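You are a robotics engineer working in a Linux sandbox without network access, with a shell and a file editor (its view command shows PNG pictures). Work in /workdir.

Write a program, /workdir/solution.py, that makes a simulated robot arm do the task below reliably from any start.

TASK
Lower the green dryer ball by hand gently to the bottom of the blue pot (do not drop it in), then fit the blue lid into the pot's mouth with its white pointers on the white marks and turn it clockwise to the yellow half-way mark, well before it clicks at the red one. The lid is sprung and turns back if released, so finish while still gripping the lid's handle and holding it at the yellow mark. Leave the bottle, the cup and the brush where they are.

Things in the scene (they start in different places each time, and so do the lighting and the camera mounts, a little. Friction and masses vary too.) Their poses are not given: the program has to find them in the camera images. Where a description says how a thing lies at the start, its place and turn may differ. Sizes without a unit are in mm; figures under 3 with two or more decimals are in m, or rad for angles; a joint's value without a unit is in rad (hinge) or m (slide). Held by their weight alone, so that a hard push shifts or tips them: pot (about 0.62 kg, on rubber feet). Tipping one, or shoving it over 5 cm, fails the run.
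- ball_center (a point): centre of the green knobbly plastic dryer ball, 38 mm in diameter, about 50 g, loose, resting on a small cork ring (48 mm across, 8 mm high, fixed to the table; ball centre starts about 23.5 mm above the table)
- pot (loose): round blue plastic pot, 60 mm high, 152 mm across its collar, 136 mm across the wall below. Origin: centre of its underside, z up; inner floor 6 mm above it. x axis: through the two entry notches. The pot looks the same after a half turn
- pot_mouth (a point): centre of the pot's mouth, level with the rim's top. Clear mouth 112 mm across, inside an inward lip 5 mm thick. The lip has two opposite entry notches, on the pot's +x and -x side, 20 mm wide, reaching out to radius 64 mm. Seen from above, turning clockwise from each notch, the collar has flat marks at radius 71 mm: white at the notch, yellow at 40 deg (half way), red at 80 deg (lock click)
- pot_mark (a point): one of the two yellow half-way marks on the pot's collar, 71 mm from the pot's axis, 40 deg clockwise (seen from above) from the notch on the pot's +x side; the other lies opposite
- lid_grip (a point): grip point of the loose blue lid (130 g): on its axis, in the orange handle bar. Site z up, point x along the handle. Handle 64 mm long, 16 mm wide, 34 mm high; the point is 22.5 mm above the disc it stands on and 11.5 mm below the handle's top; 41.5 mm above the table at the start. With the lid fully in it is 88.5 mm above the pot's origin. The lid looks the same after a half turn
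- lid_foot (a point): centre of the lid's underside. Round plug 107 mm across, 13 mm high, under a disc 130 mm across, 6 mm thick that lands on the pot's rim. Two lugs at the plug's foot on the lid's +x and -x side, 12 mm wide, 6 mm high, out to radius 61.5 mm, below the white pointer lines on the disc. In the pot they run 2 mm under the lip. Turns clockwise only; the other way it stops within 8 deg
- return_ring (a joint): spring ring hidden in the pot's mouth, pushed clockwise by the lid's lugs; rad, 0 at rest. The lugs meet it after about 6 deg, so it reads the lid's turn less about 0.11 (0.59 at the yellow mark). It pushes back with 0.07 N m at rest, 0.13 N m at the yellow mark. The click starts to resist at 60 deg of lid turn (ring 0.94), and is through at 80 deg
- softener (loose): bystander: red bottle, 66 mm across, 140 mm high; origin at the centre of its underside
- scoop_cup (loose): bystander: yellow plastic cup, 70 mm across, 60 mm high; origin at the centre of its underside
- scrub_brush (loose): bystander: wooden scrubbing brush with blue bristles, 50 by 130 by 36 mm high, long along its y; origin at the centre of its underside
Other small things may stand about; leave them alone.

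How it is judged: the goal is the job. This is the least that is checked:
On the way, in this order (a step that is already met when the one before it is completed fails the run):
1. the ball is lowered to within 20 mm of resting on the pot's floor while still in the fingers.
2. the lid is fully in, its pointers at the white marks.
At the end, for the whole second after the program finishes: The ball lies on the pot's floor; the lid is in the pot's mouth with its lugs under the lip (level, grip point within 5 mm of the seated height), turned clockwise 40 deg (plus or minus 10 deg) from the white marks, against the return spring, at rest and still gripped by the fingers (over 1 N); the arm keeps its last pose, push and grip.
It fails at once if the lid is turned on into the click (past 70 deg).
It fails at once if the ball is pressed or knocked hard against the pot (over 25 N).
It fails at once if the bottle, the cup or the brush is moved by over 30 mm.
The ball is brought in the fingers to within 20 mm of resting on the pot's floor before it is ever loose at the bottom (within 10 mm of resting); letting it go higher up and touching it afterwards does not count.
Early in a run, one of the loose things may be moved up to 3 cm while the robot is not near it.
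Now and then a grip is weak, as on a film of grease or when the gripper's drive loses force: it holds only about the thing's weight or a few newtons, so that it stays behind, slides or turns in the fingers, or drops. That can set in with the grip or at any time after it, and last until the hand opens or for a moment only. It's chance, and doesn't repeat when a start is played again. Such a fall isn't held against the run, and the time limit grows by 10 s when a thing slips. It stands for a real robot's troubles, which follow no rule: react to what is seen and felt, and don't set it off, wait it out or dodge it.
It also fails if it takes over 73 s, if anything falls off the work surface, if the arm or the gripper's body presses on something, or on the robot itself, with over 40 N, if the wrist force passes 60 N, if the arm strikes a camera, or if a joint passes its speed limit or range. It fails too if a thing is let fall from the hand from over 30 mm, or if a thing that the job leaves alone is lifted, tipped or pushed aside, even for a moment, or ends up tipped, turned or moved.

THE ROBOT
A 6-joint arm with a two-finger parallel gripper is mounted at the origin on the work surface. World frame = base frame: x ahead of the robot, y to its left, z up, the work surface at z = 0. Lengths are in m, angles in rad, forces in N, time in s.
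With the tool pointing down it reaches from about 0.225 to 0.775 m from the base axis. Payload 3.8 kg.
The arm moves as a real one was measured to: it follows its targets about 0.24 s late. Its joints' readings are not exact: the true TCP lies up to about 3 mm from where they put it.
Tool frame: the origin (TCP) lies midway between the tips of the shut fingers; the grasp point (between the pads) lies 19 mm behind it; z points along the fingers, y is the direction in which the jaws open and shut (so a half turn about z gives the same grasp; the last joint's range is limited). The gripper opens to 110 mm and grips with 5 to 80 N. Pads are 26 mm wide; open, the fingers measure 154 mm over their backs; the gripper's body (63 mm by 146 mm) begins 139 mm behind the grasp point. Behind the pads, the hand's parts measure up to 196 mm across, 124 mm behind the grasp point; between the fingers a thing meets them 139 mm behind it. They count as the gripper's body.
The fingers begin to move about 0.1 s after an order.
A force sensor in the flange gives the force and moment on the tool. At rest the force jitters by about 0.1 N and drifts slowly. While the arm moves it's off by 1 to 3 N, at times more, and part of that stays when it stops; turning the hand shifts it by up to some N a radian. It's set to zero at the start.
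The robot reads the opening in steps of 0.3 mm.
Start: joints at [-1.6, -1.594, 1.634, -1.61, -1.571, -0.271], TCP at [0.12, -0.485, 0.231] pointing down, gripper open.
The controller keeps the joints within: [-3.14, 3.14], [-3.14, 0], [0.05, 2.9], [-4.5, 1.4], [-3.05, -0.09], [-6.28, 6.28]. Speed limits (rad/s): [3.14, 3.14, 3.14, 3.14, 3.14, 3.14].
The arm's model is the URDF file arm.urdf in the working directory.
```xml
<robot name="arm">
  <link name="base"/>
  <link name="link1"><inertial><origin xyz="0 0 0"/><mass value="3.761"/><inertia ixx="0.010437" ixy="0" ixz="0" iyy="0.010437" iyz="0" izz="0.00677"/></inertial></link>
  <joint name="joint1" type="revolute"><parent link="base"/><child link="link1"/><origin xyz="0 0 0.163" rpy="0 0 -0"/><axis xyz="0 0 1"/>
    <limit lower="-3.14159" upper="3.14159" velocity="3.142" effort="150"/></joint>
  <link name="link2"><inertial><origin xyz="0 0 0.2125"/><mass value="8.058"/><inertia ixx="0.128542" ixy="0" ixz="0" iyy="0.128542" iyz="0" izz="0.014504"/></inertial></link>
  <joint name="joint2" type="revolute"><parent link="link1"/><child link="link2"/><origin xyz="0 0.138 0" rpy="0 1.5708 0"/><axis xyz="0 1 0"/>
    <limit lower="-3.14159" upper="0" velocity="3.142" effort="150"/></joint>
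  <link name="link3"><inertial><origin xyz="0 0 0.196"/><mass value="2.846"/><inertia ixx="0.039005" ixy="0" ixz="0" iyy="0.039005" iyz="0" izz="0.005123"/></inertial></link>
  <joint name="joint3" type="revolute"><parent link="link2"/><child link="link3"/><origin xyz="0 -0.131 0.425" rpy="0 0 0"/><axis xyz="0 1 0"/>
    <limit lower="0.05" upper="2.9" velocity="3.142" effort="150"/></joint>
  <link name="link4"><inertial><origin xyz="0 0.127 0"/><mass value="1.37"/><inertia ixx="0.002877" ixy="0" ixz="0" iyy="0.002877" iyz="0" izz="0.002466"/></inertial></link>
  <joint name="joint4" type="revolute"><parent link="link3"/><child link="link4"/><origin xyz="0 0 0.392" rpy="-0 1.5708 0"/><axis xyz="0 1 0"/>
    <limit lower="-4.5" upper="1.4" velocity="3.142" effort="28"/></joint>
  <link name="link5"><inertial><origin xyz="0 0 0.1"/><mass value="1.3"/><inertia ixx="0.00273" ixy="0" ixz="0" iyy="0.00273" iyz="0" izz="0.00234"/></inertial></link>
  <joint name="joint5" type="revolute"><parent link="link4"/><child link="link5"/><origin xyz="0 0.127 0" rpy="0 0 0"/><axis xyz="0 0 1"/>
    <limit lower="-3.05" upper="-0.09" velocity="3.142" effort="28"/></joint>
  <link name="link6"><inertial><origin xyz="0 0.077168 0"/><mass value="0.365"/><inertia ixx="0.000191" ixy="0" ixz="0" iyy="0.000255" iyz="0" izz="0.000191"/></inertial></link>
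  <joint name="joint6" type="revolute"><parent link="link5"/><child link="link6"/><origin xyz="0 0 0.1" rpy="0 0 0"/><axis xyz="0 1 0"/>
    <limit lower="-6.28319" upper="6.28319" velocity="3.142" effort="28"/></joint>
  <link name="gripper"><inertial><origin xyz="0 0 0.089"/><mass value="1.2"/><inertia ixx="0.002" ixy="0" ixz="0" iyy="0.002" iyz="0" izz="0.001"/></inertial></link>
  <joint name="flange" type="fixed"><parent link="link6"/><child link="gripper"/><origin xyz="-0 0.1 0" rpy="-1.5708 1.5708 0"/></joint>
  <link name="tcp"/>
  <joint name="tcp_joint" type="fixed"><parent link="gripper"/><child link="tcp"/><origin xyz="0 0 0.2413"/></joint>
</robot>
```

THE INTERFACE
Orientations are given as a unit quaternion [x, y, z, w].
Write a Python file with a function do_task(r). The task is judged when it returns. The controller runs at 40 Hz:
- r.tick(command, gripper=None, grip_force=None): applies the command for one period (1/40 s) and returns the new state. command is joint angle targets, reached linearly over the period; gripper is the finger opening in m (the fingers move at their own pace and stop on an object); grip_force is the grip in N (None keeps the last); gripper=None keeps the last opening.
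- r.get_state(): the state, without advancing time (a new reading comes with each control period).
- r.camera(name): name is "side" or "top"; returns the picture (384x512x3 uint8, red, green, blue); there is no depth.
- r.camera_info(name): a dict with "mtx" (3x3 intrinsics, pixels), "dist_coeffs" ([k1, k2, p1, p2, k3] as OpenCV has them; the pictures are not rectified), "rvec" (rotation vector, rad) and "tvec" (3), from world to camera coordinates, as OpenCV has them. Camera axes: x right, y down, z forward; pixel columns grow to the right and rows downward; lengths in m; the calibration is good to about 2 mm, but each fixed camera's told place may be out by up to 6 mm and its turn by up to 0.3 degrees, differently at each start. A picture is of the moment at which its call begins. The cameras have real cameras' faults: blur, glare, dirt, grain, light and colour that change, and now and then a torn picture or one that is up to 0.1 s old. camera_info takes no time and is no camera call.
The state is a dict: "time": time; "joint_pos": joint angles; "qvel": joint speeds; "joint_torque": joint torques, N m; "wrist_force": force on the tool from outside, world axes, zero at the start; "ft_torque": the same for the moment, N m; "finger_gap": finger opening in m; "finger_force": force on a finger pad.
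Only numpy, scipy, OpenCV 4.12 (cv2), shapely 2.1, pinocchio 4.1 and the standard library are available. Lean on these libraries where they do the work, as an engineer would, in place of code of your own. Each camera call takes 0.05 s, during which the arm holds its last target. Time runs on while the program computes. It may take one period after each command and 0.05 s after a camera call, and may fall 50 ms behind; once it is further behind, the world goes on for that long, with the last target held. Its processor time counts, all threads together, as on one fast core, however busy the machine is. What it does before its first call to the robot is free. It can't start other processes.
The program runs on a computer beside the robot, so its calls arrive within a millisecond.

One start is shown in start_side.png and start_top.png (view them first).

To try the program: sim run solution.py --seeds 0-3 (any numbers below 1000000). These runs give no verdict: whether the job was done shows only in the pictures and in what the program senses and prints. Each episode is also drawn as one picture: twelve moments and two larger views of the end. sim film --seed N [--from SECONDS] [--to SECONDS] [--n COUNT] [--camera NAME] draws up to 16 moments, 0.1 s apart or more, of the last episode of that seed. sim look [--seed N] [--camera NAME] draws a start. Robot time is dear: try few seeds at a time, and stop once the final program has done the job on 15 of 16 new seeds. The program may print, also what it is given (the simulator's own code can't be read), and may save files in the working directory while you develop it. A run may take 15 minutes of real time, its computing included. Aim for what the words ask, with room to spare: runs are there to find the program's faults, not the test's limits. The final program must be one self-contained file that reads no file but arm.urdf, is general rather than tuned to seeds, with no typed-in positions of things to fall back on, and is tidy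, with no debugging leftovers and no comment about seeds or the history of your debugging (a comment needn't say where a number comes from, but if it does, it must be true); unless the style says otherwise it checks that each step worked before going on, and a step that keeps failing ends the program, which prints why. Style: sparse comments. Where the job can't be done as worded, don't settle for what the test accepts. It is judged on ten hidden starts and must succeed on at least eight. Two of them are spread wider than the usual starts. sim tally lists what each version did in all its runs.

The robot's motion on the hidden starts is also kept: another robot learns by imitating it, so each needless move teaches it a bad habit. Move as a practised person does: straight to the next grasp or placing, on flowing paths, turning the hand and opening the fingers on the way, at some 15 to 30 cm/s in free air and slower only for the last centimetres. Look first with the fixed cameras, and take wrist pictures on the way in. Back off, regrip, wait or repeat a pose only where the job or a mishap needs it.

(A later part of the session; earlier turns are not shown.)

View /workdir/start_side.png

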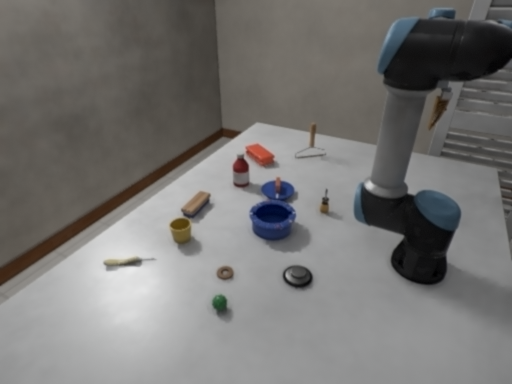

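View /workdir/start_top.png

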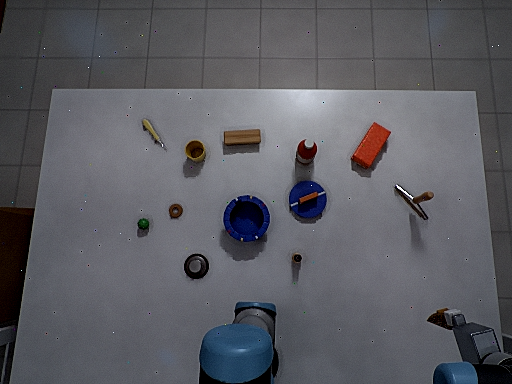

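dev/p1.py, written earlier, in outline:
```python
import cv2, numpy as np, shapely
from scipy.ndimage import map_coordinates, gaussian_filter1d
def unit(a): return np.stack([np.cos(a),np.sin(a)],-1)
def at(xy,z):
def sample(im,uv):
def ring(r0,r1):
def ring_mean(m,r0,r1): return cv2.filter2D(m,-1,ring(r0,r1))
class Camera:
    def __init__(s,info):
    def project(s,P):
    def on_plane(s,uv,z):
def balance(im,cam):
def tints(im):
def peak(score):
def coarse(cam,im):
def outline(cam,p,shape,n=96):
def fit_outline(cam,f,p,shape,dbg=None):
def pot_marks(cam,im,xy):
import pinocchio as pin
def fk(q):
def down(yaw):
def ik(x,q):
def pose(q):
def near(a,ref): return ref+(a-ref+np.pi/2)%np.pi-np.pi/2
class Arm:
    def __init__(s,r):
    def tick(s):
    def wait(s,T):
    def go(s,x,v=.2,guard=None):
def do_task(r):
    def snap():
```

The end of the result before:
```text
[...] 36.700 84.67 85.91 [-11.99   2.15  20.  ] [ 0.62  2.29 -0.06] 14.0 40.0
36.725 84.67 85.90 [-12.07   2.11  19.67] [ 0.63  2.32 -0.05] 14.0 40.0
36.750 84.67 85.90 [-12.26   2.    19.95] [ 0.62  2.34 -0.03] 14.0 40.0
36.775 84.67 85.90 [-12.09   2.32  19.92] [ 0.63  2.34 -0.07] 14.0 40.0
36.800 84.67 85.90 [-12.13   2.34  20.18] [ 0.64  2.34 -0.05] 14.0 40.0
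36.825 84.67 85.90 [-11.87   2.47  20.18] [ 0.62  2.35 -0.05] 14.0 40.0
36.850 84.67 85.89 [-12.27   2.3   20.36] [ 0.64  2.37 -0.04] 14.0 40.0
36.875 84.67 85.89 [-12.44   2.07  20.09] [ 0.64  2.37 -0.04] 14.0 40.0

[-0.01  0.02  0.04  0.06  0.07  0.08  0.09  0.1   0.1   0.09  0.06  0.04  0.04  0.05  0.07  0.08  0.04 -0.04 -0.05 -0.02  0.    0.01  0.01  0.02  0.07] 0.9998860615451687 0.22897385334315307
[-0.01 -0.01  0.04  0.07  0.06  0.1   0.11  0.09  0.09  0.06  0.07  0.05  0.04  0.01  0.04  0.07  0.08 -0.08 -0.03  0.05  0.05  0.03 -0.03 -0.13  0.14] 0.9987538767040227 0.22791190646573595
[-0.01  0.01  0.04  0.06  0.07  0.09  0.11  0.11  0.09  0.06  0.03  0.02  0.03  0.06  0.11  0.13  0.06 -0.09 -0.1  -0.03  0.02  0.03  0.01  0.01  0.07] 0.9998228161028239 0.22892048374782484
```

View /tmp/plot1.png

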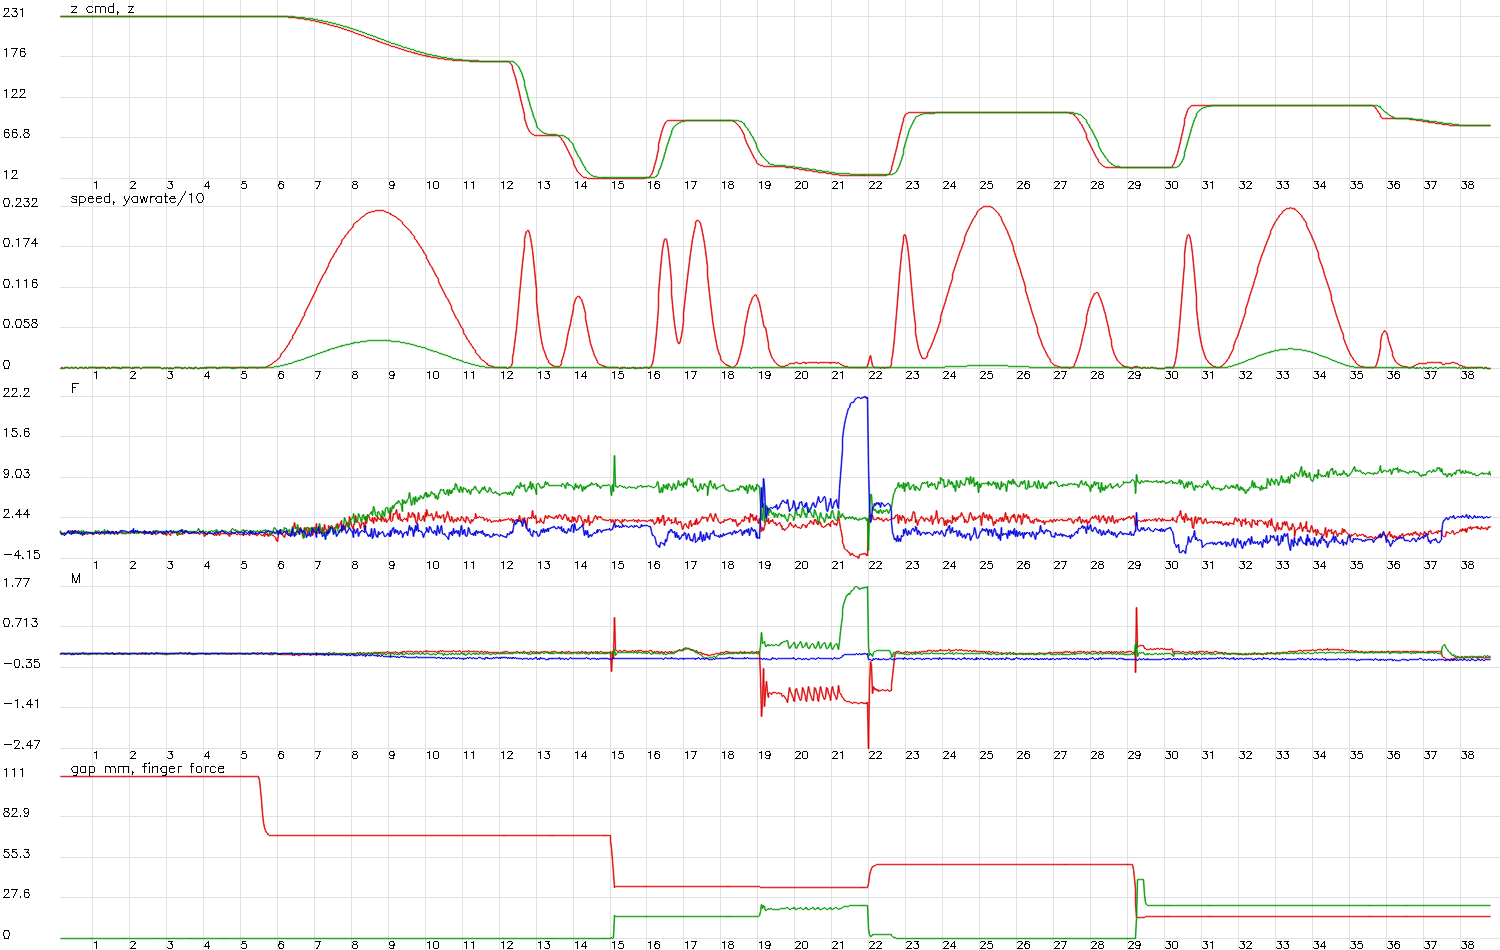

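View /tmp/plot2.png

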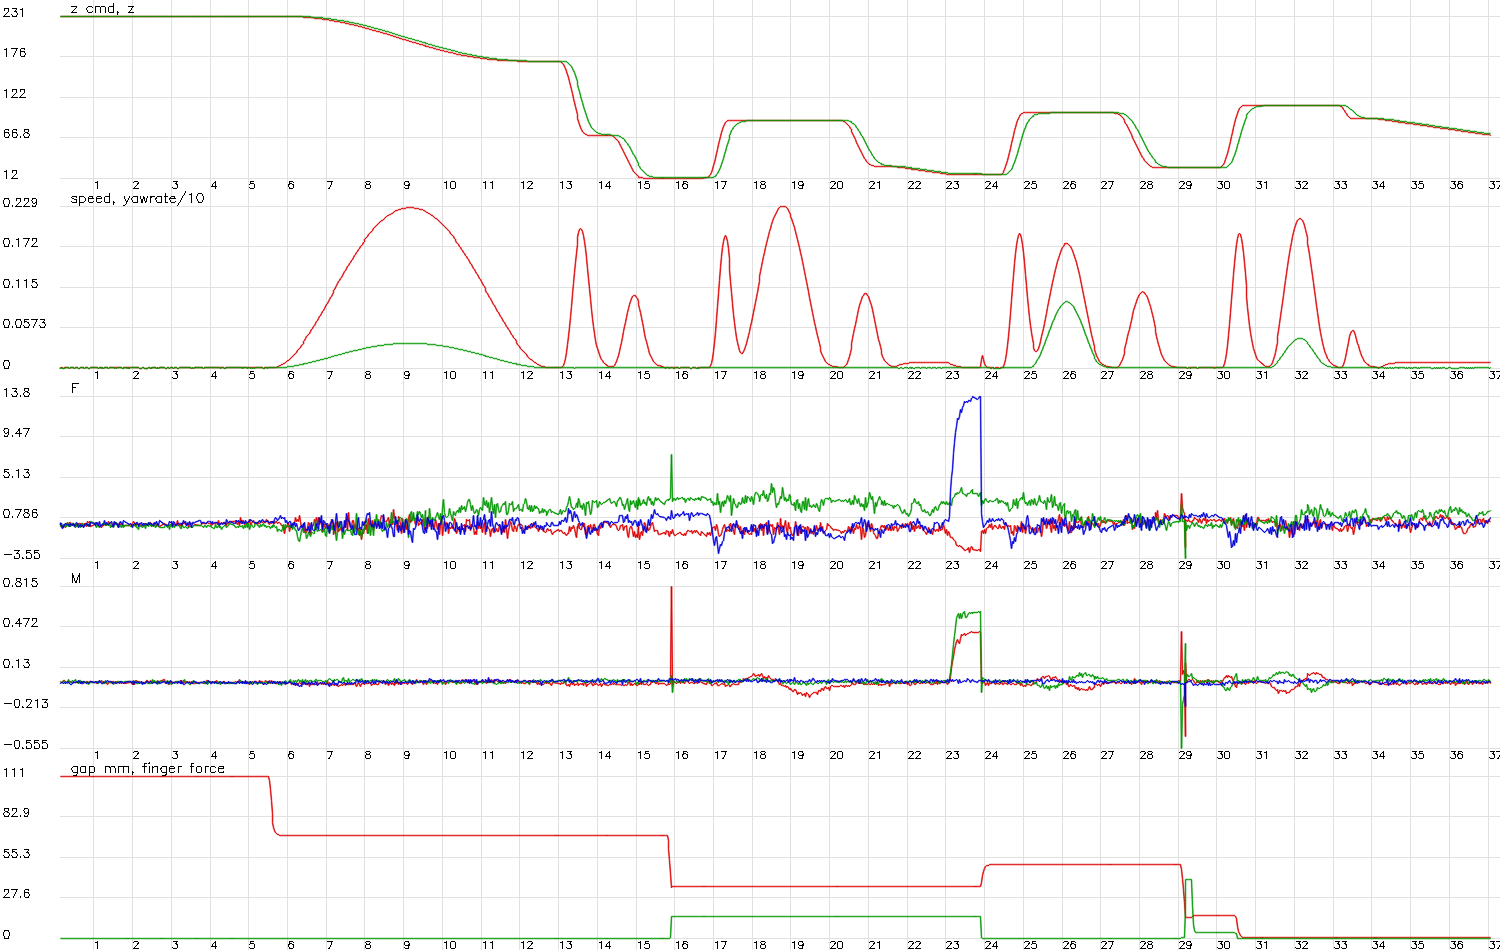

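```bash
cd /workdir; python3 - <<'E'
import sys,pickle; sys.path.insert(0,'dev')
from p1 import *
np.set_printoptions(precision=2,suppress=True,linewidth=200)
d=pickle.load(open('dev/data/r1.pkl','rb')); top=Camera(d['info']['top'])
for n,st,im in d['pics']:
    if n=='top' and 4<st['time']<17:
        I=balance(im,top); b,l,p=coarse(top,I); xy,w,_=fit_outline(top,I[...,2]-I[...,0],at(p[0],0.),POT_SHAPE); print(st['time'],xy*1e3,w,pot_marks(top,I,xy))
for g in (1,1.5,2.2,3):
  o=[]
  for s in range(20):
    d=pickle.load(open(f'dev/data/s{s}.pkl','rb')); top,side=Camera(d['info']['top']),Camera(d['info']['side'])
    ball,lid,pot=coarse(top,balance(d['top'][0],top))
    Y=-(cv2.cvtColor(d['side'][0].astype(np.float32),cv2.COLOR_RGB2GRAY)/255)**g
    a=fit_outline(side,Y,at(pot[0],0.),POT_SHAPE); a=fit_outline(side,Y,at(a[0],0.),POT_SHAPE);b=fit_outline(side,Y,at(lid[0],0.),LID_SHAPE); b=fit_outline(side,Y,at(b[0],0.),LID_SHAPE)
    o.append([a[1],a[2],b[1],b[2]])
  print(g,np.mean(o,0),np.std(o,0))
T=[]
for s in range(0,12):
    d=pickle.load(open(f'dev/data/s{s}.pkl','rb')); top,side=Camera(d['info']['top']),Camera(d['info']['side'])
    ball,lid,pot=coarse(top,balance(d['top'][0],top))
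    Y=-(cv2.cvtColor(d['side'][0].astype(np.float32),cv2.COLOR_RGB2GRAY)/255)**2.2
    a=fit_outline(side,Y,at(pot[0],0.),POT_SHAPE); D={}; a=fit_outline(side,Y,at(a[0],0.),POT_SHAPE,D)
    u,v=side.project(at(a[0],.03)).astype(int)-32
    im=cv2.resize(cv2.cvtColor(cv2.cvtColor(d['side'][0][v:v+64,u:u+64],cv2.COLOR_RGB2GRAY),cv2.COLOR_GRAY2BGR),None,fx=6,fy=6,interpolation=cv2.INTER_CUBIC)
    for p,n,e,ok in zip(D['uv'],D['n'],D['d'],D['ok']):
        P=lambda p:tuple(((p-[u,v]+.5)*6).astype(int))
        cv2.circle(im,P(p),1,(0,255,0)); 
        if ok: cv2.line(im,P(p),P(p+n*e*5),(0,0,255))
    T.append(im)
cv2.imwrite('/tmp/z.png',np.vstack([np.hstack(T[i:i+4]) for i in range(0,12,4)]))
E
```

View /tmp/z.png

```text
4.55 [510.18 142.45] 0.6761156792159283 (np.float64(36.0), array([36.15, 35.84, 35.91, 36.12]))
12.125 [501.19 123.84] 0.7382617777022804 (np.float64(36.0), array([36.14, 35.68, 35.76, 36.04]))
13.425 [501.13 123.95] 0.6239870040141517 (np.float64(36.0), array([35.93, 35.8 , 35.62, 36.32]))
14.85 [501.25 124.18] 0.5446060084400601 (np.float64(36.0), array([35.84, 35.91, 35.42, 36.52]))
15.95 [501.16 124.26] 0.5822293792044814 (np.float64(36.0), array([35.75, 35.99, 35.35, 36.48]))
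1 [ 0.73 -0.29  0.6  -0.12] [0.09 0.12 0.08 0.28]
1.5 [ 0.72 -0.18  0.59 -0.07] [0.1  0.12 0.09 0.2 ]
2.2 [ 0.64 -0.04  0.55  0.06] [0.16 0.12 0.13 0.22]
3 [0.62 0.1  0.54 0.2 ] [0.17 0.12 0.13 0.25]
```

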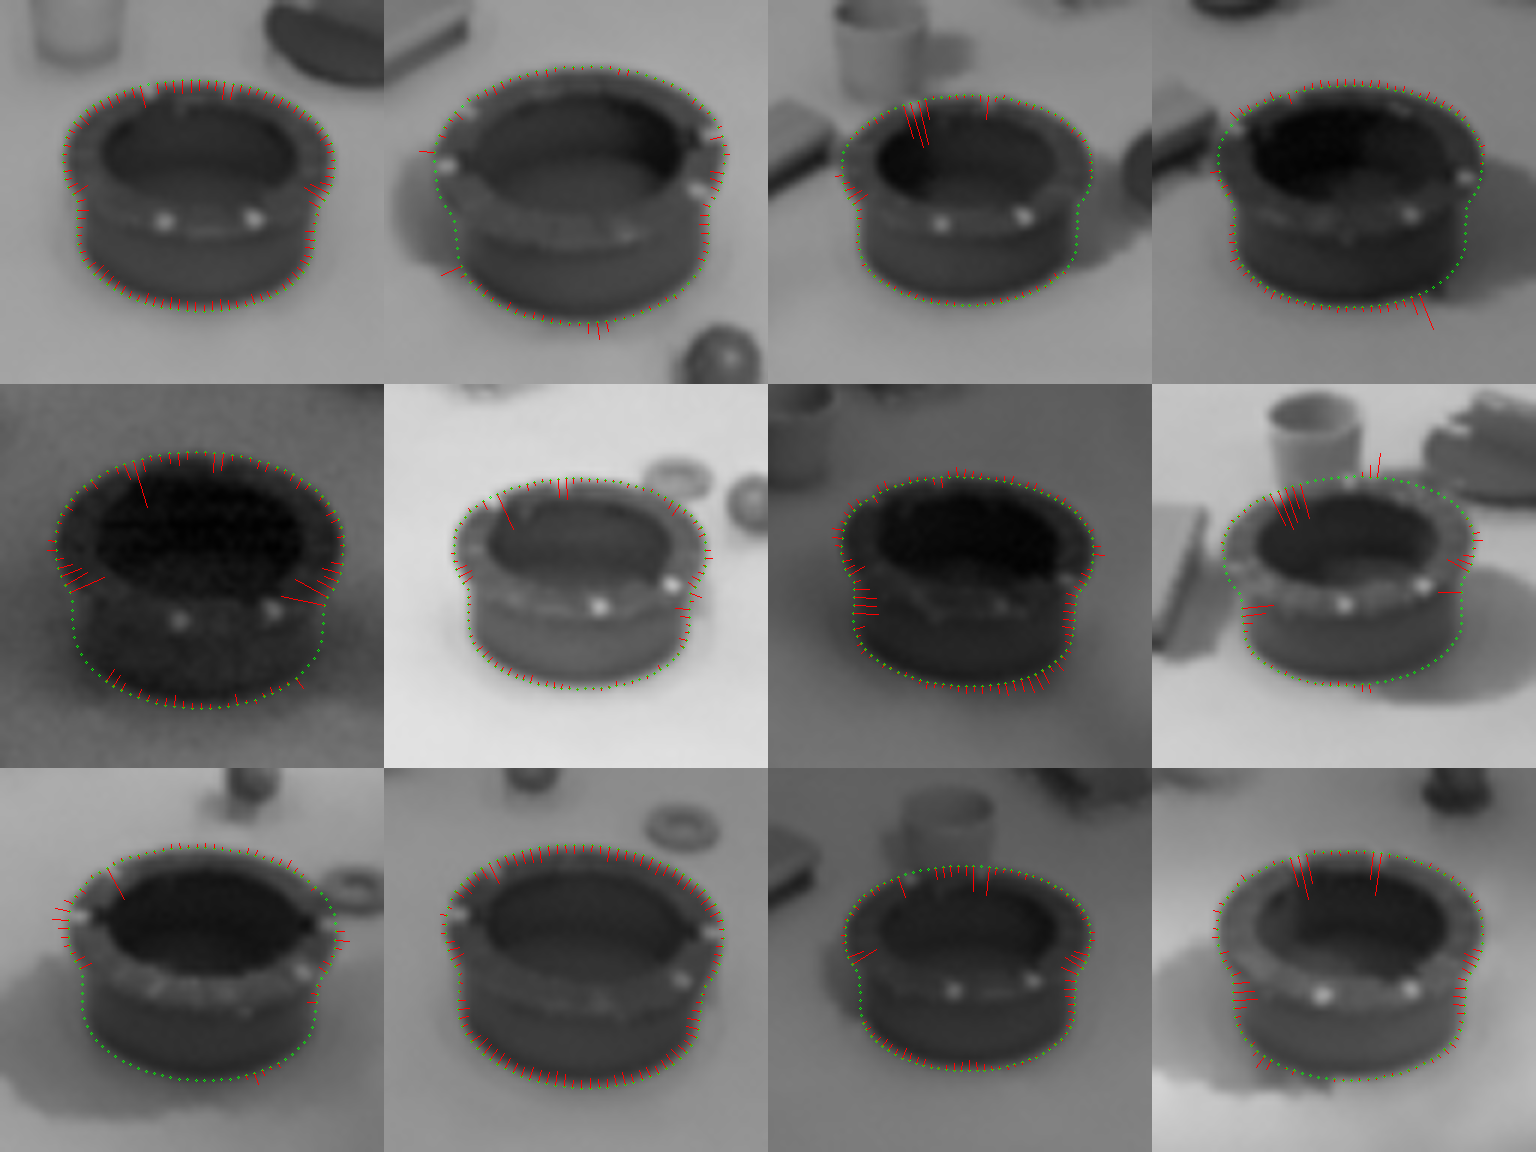

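```bash
cd /workdir; cat > dev/t2.py <<'E'
import sys,pickle; sys.path.insert(0,'dev')
from p1 import *
np.set_printoptions(precision=2,suppress=True,linewidth=200)
POT_SHAPE=[(.076,.060,.055),(.068,.055,.0)]
def edges(f,uv,n,reach=1.5,sig=1.6):
    s=np.arange(-reach-2,reach+2.01,.25)
    P=uv[:,None]+s[:,None]*n[:,None]
    v=map_coordinates(f,[P[...,1],P[...,0]],order=3,prefilter=False)
    g=gaussian_filter1d(v,sig,axis=1,order=1)[:,7:-7]; s=s[7:-7]
    i=g[:,1:-1].argmax(1)+1; k=np.arange(len(i)); a,b,c=g[k,i-1],g[k,i],g[k,i+1]
    ok=(b>=a)&(b>=c)&(b>.3*np.percentile(b,75))
    return s[i]+.25*np.clip(.5*(a-c)/np.minimum(a-2*b+c,-1e-9),-1,1),ok
def solve(n,d,ok,bias=True):
    J=np.c_[n,np.ones(len(n))]; w=ok*1.
    for _ in range(8):
        x=np.linalg.solve((J.T*w)@J+np.diag([.01,.01,.1 if bias else 1e5]),(J.T*w)@d); w=ok/(1+((d-J@x)/.25)**2)
    return x
def circ(cam,p,r,z):
    uv=cam.project(at(p+r*A,z)); d=np.roll(uv,-1,0)-np.roll(uv,1,0); d/=np.linalg.norm(d,axis=1)[:,None]; n=np.c_[d[:,1],-d[:,0]]
    return uv,n*np.sign(np.sum(n*(uv-uv.mean(0))))
def spot(f,uv):
    g=cv2.GaussianBlur(f,(0,0),.7)-cv2.GaussianBlur(f,(0,0),2.)
    o=np.mgrid[-1.5:1.51:.05,-1.5:1.51:.05]; v=map_coordinates(g,[uv[1]+o[1],uv[0]+o[0]],order=3); i=np.unravel_index(v.argmax(),v.shape)
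    return o[0][i],o[1][i],v.max()
if __name__=='__main__':
 for G in (1.5,2.2):
  R=[]
  for s in range(20):
    d=pickle.load(open(f'dev/data/s{s}.pkl','rb')); top,side=Camera(d['info']['top']),Camera(d['info']['side'])
    ti=balance(d['top'][0],top); ball,lid,pot=coarse(top,ti)
    tp=fit_outline(top,-ti[...,0],at(pot[0],0.),POT_SHAPE)[0]; yaw=np.radians(pot_marks(top,ti,tp)[0])
    Y=(cv2.cvtColor(d['side'][0].astype(np.float32),cv2.COLOR_RGB2GRAY)/255)**G
    p=pot[0]; l=lid[0]
    for _ in range(2): p=fit_outline(side,-Y,at(p,0.),POT_SHAPE)[0]; l=fit_outline(side,-Y,at(l,0.),LID_SHAPE)[0]
    uv,n=outline(side,at(p,0.),POT_SHAPE); e,ok=edges(Y,uv,n)
    full=solve(n,e,ok); far=solve(n,e,ok&(n[:,1]<0),False); nr=solve(n,e,ok&(n[:,1]>0),False)
    uv,n=circ(side,p,.056,.06); e,ok=edges(Y,uv,n); inner=solve(n,e,ok)
    ms=[]
    for k in(0,180,-40,140):
        u=unit(yaw+np.radians(k))
        if u@(side.pos[:2]-p)/np.linalg.norm(side.pos[:2]-p)>.5: ms.append(spot(Y,side.project(at(p+.071*u,.0605))))
    m=np.mean(ms,0) if ms else np.full(3,np.nan)
    uv,n=outline(side,at(l,0.),LID_SHAPE); e,ok=edges(Y,uv,n); lf=solve(n,e,ok); lfar=solve(n,e,ok&(n[:,1]<0),False)
    R.append([full[1],far[1],nr[1],inner[1],m[1],full[2],lf[1],lfar[1],lf[2],full[0],inner[0],m[0]])
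    if G==2.2: print(s,np.array(R[-1]))
  R=np.array(R); print(G,'mean',np.nanmean(R,0))
  print(np.array([[np.nanstd(R[:,i]-R[:,j]) for i in range(5)] for j in range(5)]))
E
python3 dev/t2.py
```

```text
1.5 mean [-0.01  0.2  -0.21 -0.04 -0.1  -0.16 -0.02  0.04 -0.1  -0.    0.02 -0.03]
[[0.   0.15 0.15 0.15 0.22]
 [0.15 0.   0.3  0.15 0.27]
 [0.15 0.3  0.   0.26 0.26]
 [0.15 0.15 0.26 0.   0.18]
 [0.22 0.27 0.26 0.18 0.  ]]
0 [-0.01  0.31 -0.32  0.22  0.03 -0.25 -0.    0.08 -0.17  0.    0.03  0.03]
1 [-0.01  0.08 -0.08  0.15 -0.1  -0.08  0.02 -0.21  0.02  0.01  0.13 -0.3 ]
2 [-0.    0.09 -0.1   0.01  0.05 -0.07 -0.05  0.04 -0.09 -0.   -0.18 -0.02]
3 [-0.   -0.17  0.16 -0.03  0.15  0.16 -0.   -0.21  0.13  0.   -0.39 -0.2 ]
4 [ 0.01  0.22 -0.2   0.02 -0.1  -0.17  0.01 -0.01 -0.06 -0.    0.13  0.23]
5 [-0.01  0.08 -0.09  0.09  0.08 -0.06 -0.02  0.12 -0.13 -0.01 -0.04  0.05]
6 [-0.01 -0.17  0.16 -0.13  0.25  0.13 -0.   -0.16  0.15  0.01  0.12 -0.07]
7 [ 0.    0.01 -0.02 -0.04 -0.07 -0.02  0.   -0.08  0.01 -0.   -0.29 -0.17]
8 [ 0.01 -0.17  0.23 -0.35 -0.4   0.17  0.    0.01 -0.03  0.02  0.3   0.3 ]
9 [-0.    0.37 -0.39  0.14 -0.15 -0.3  -0.01  0.3  -0.32  0.    0.06 -0.2 ]
10 [-0.    0.17 -0.18  0.14  0.03 -0.14 -0.    0.12 -0.11  0.01  0.09  0.15]
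11 [-0.01 -0.03  0.02 -0.1  -0.15  0.01 -0.03 -0.05  0.11 -0.01  0.41  0.28]
12 [-0.01 -0.12  0.36 -0.62 -0.7   0.1  -0.02  0.04 -0.06  0.    0.25  0.4 ]
13 [-0.    0.01 -0.01  0.23  0.    0.01 -0.01  0.01 -0.04  0.01 -0.14 -0.15]
14 [-0.04 -0.04 -0.01 -0.39 -0.7   0.05  0.05 -0.44  0.44  0.   -0.35 -0.5 ]
15 [ 0.01  0.02 -0.18 -0.26 -0.52  0.01 -0.   -0.28  0.23 -0.   -0.08 -0.15]
16 [-0.   -0.17  0.41 -0.28 -0.37  0.15 -0.73 -0.9   0.13 -0.    0.24  0.13]
17 [-0.01 -0.18  0.17  0.02  0.15  0.16 -0.02 -0.1   0.05 -0.   -0.01 -0.05]
18 [-0.    0.1  -0.09 -0.04 -0.05 -0.04 -0.01 -0.   -0.01  0.01  0.07  0.1 ]
19 [-0.01 -0.14  0.22 -0.32 -0.32  0.12 -0.01 -0.1   0.07 -0.    0.36  0.23]
2.2 mean [-0.    0.01  0.   -0.08 -0.15 -0.   -0.04 -0.09  0.02  0.    0.04  0.  ]
[[0.   0.16 0.21 0.22 0.26]
 [0.16 0.   0.36 0.17 0.29]
 [0.21 0.36 0.   0.4  0.38]
 [0.22 0.17 0.4  0.   0.17]
 [0.26 0.29 0.38 0.17 0.  ]]
```

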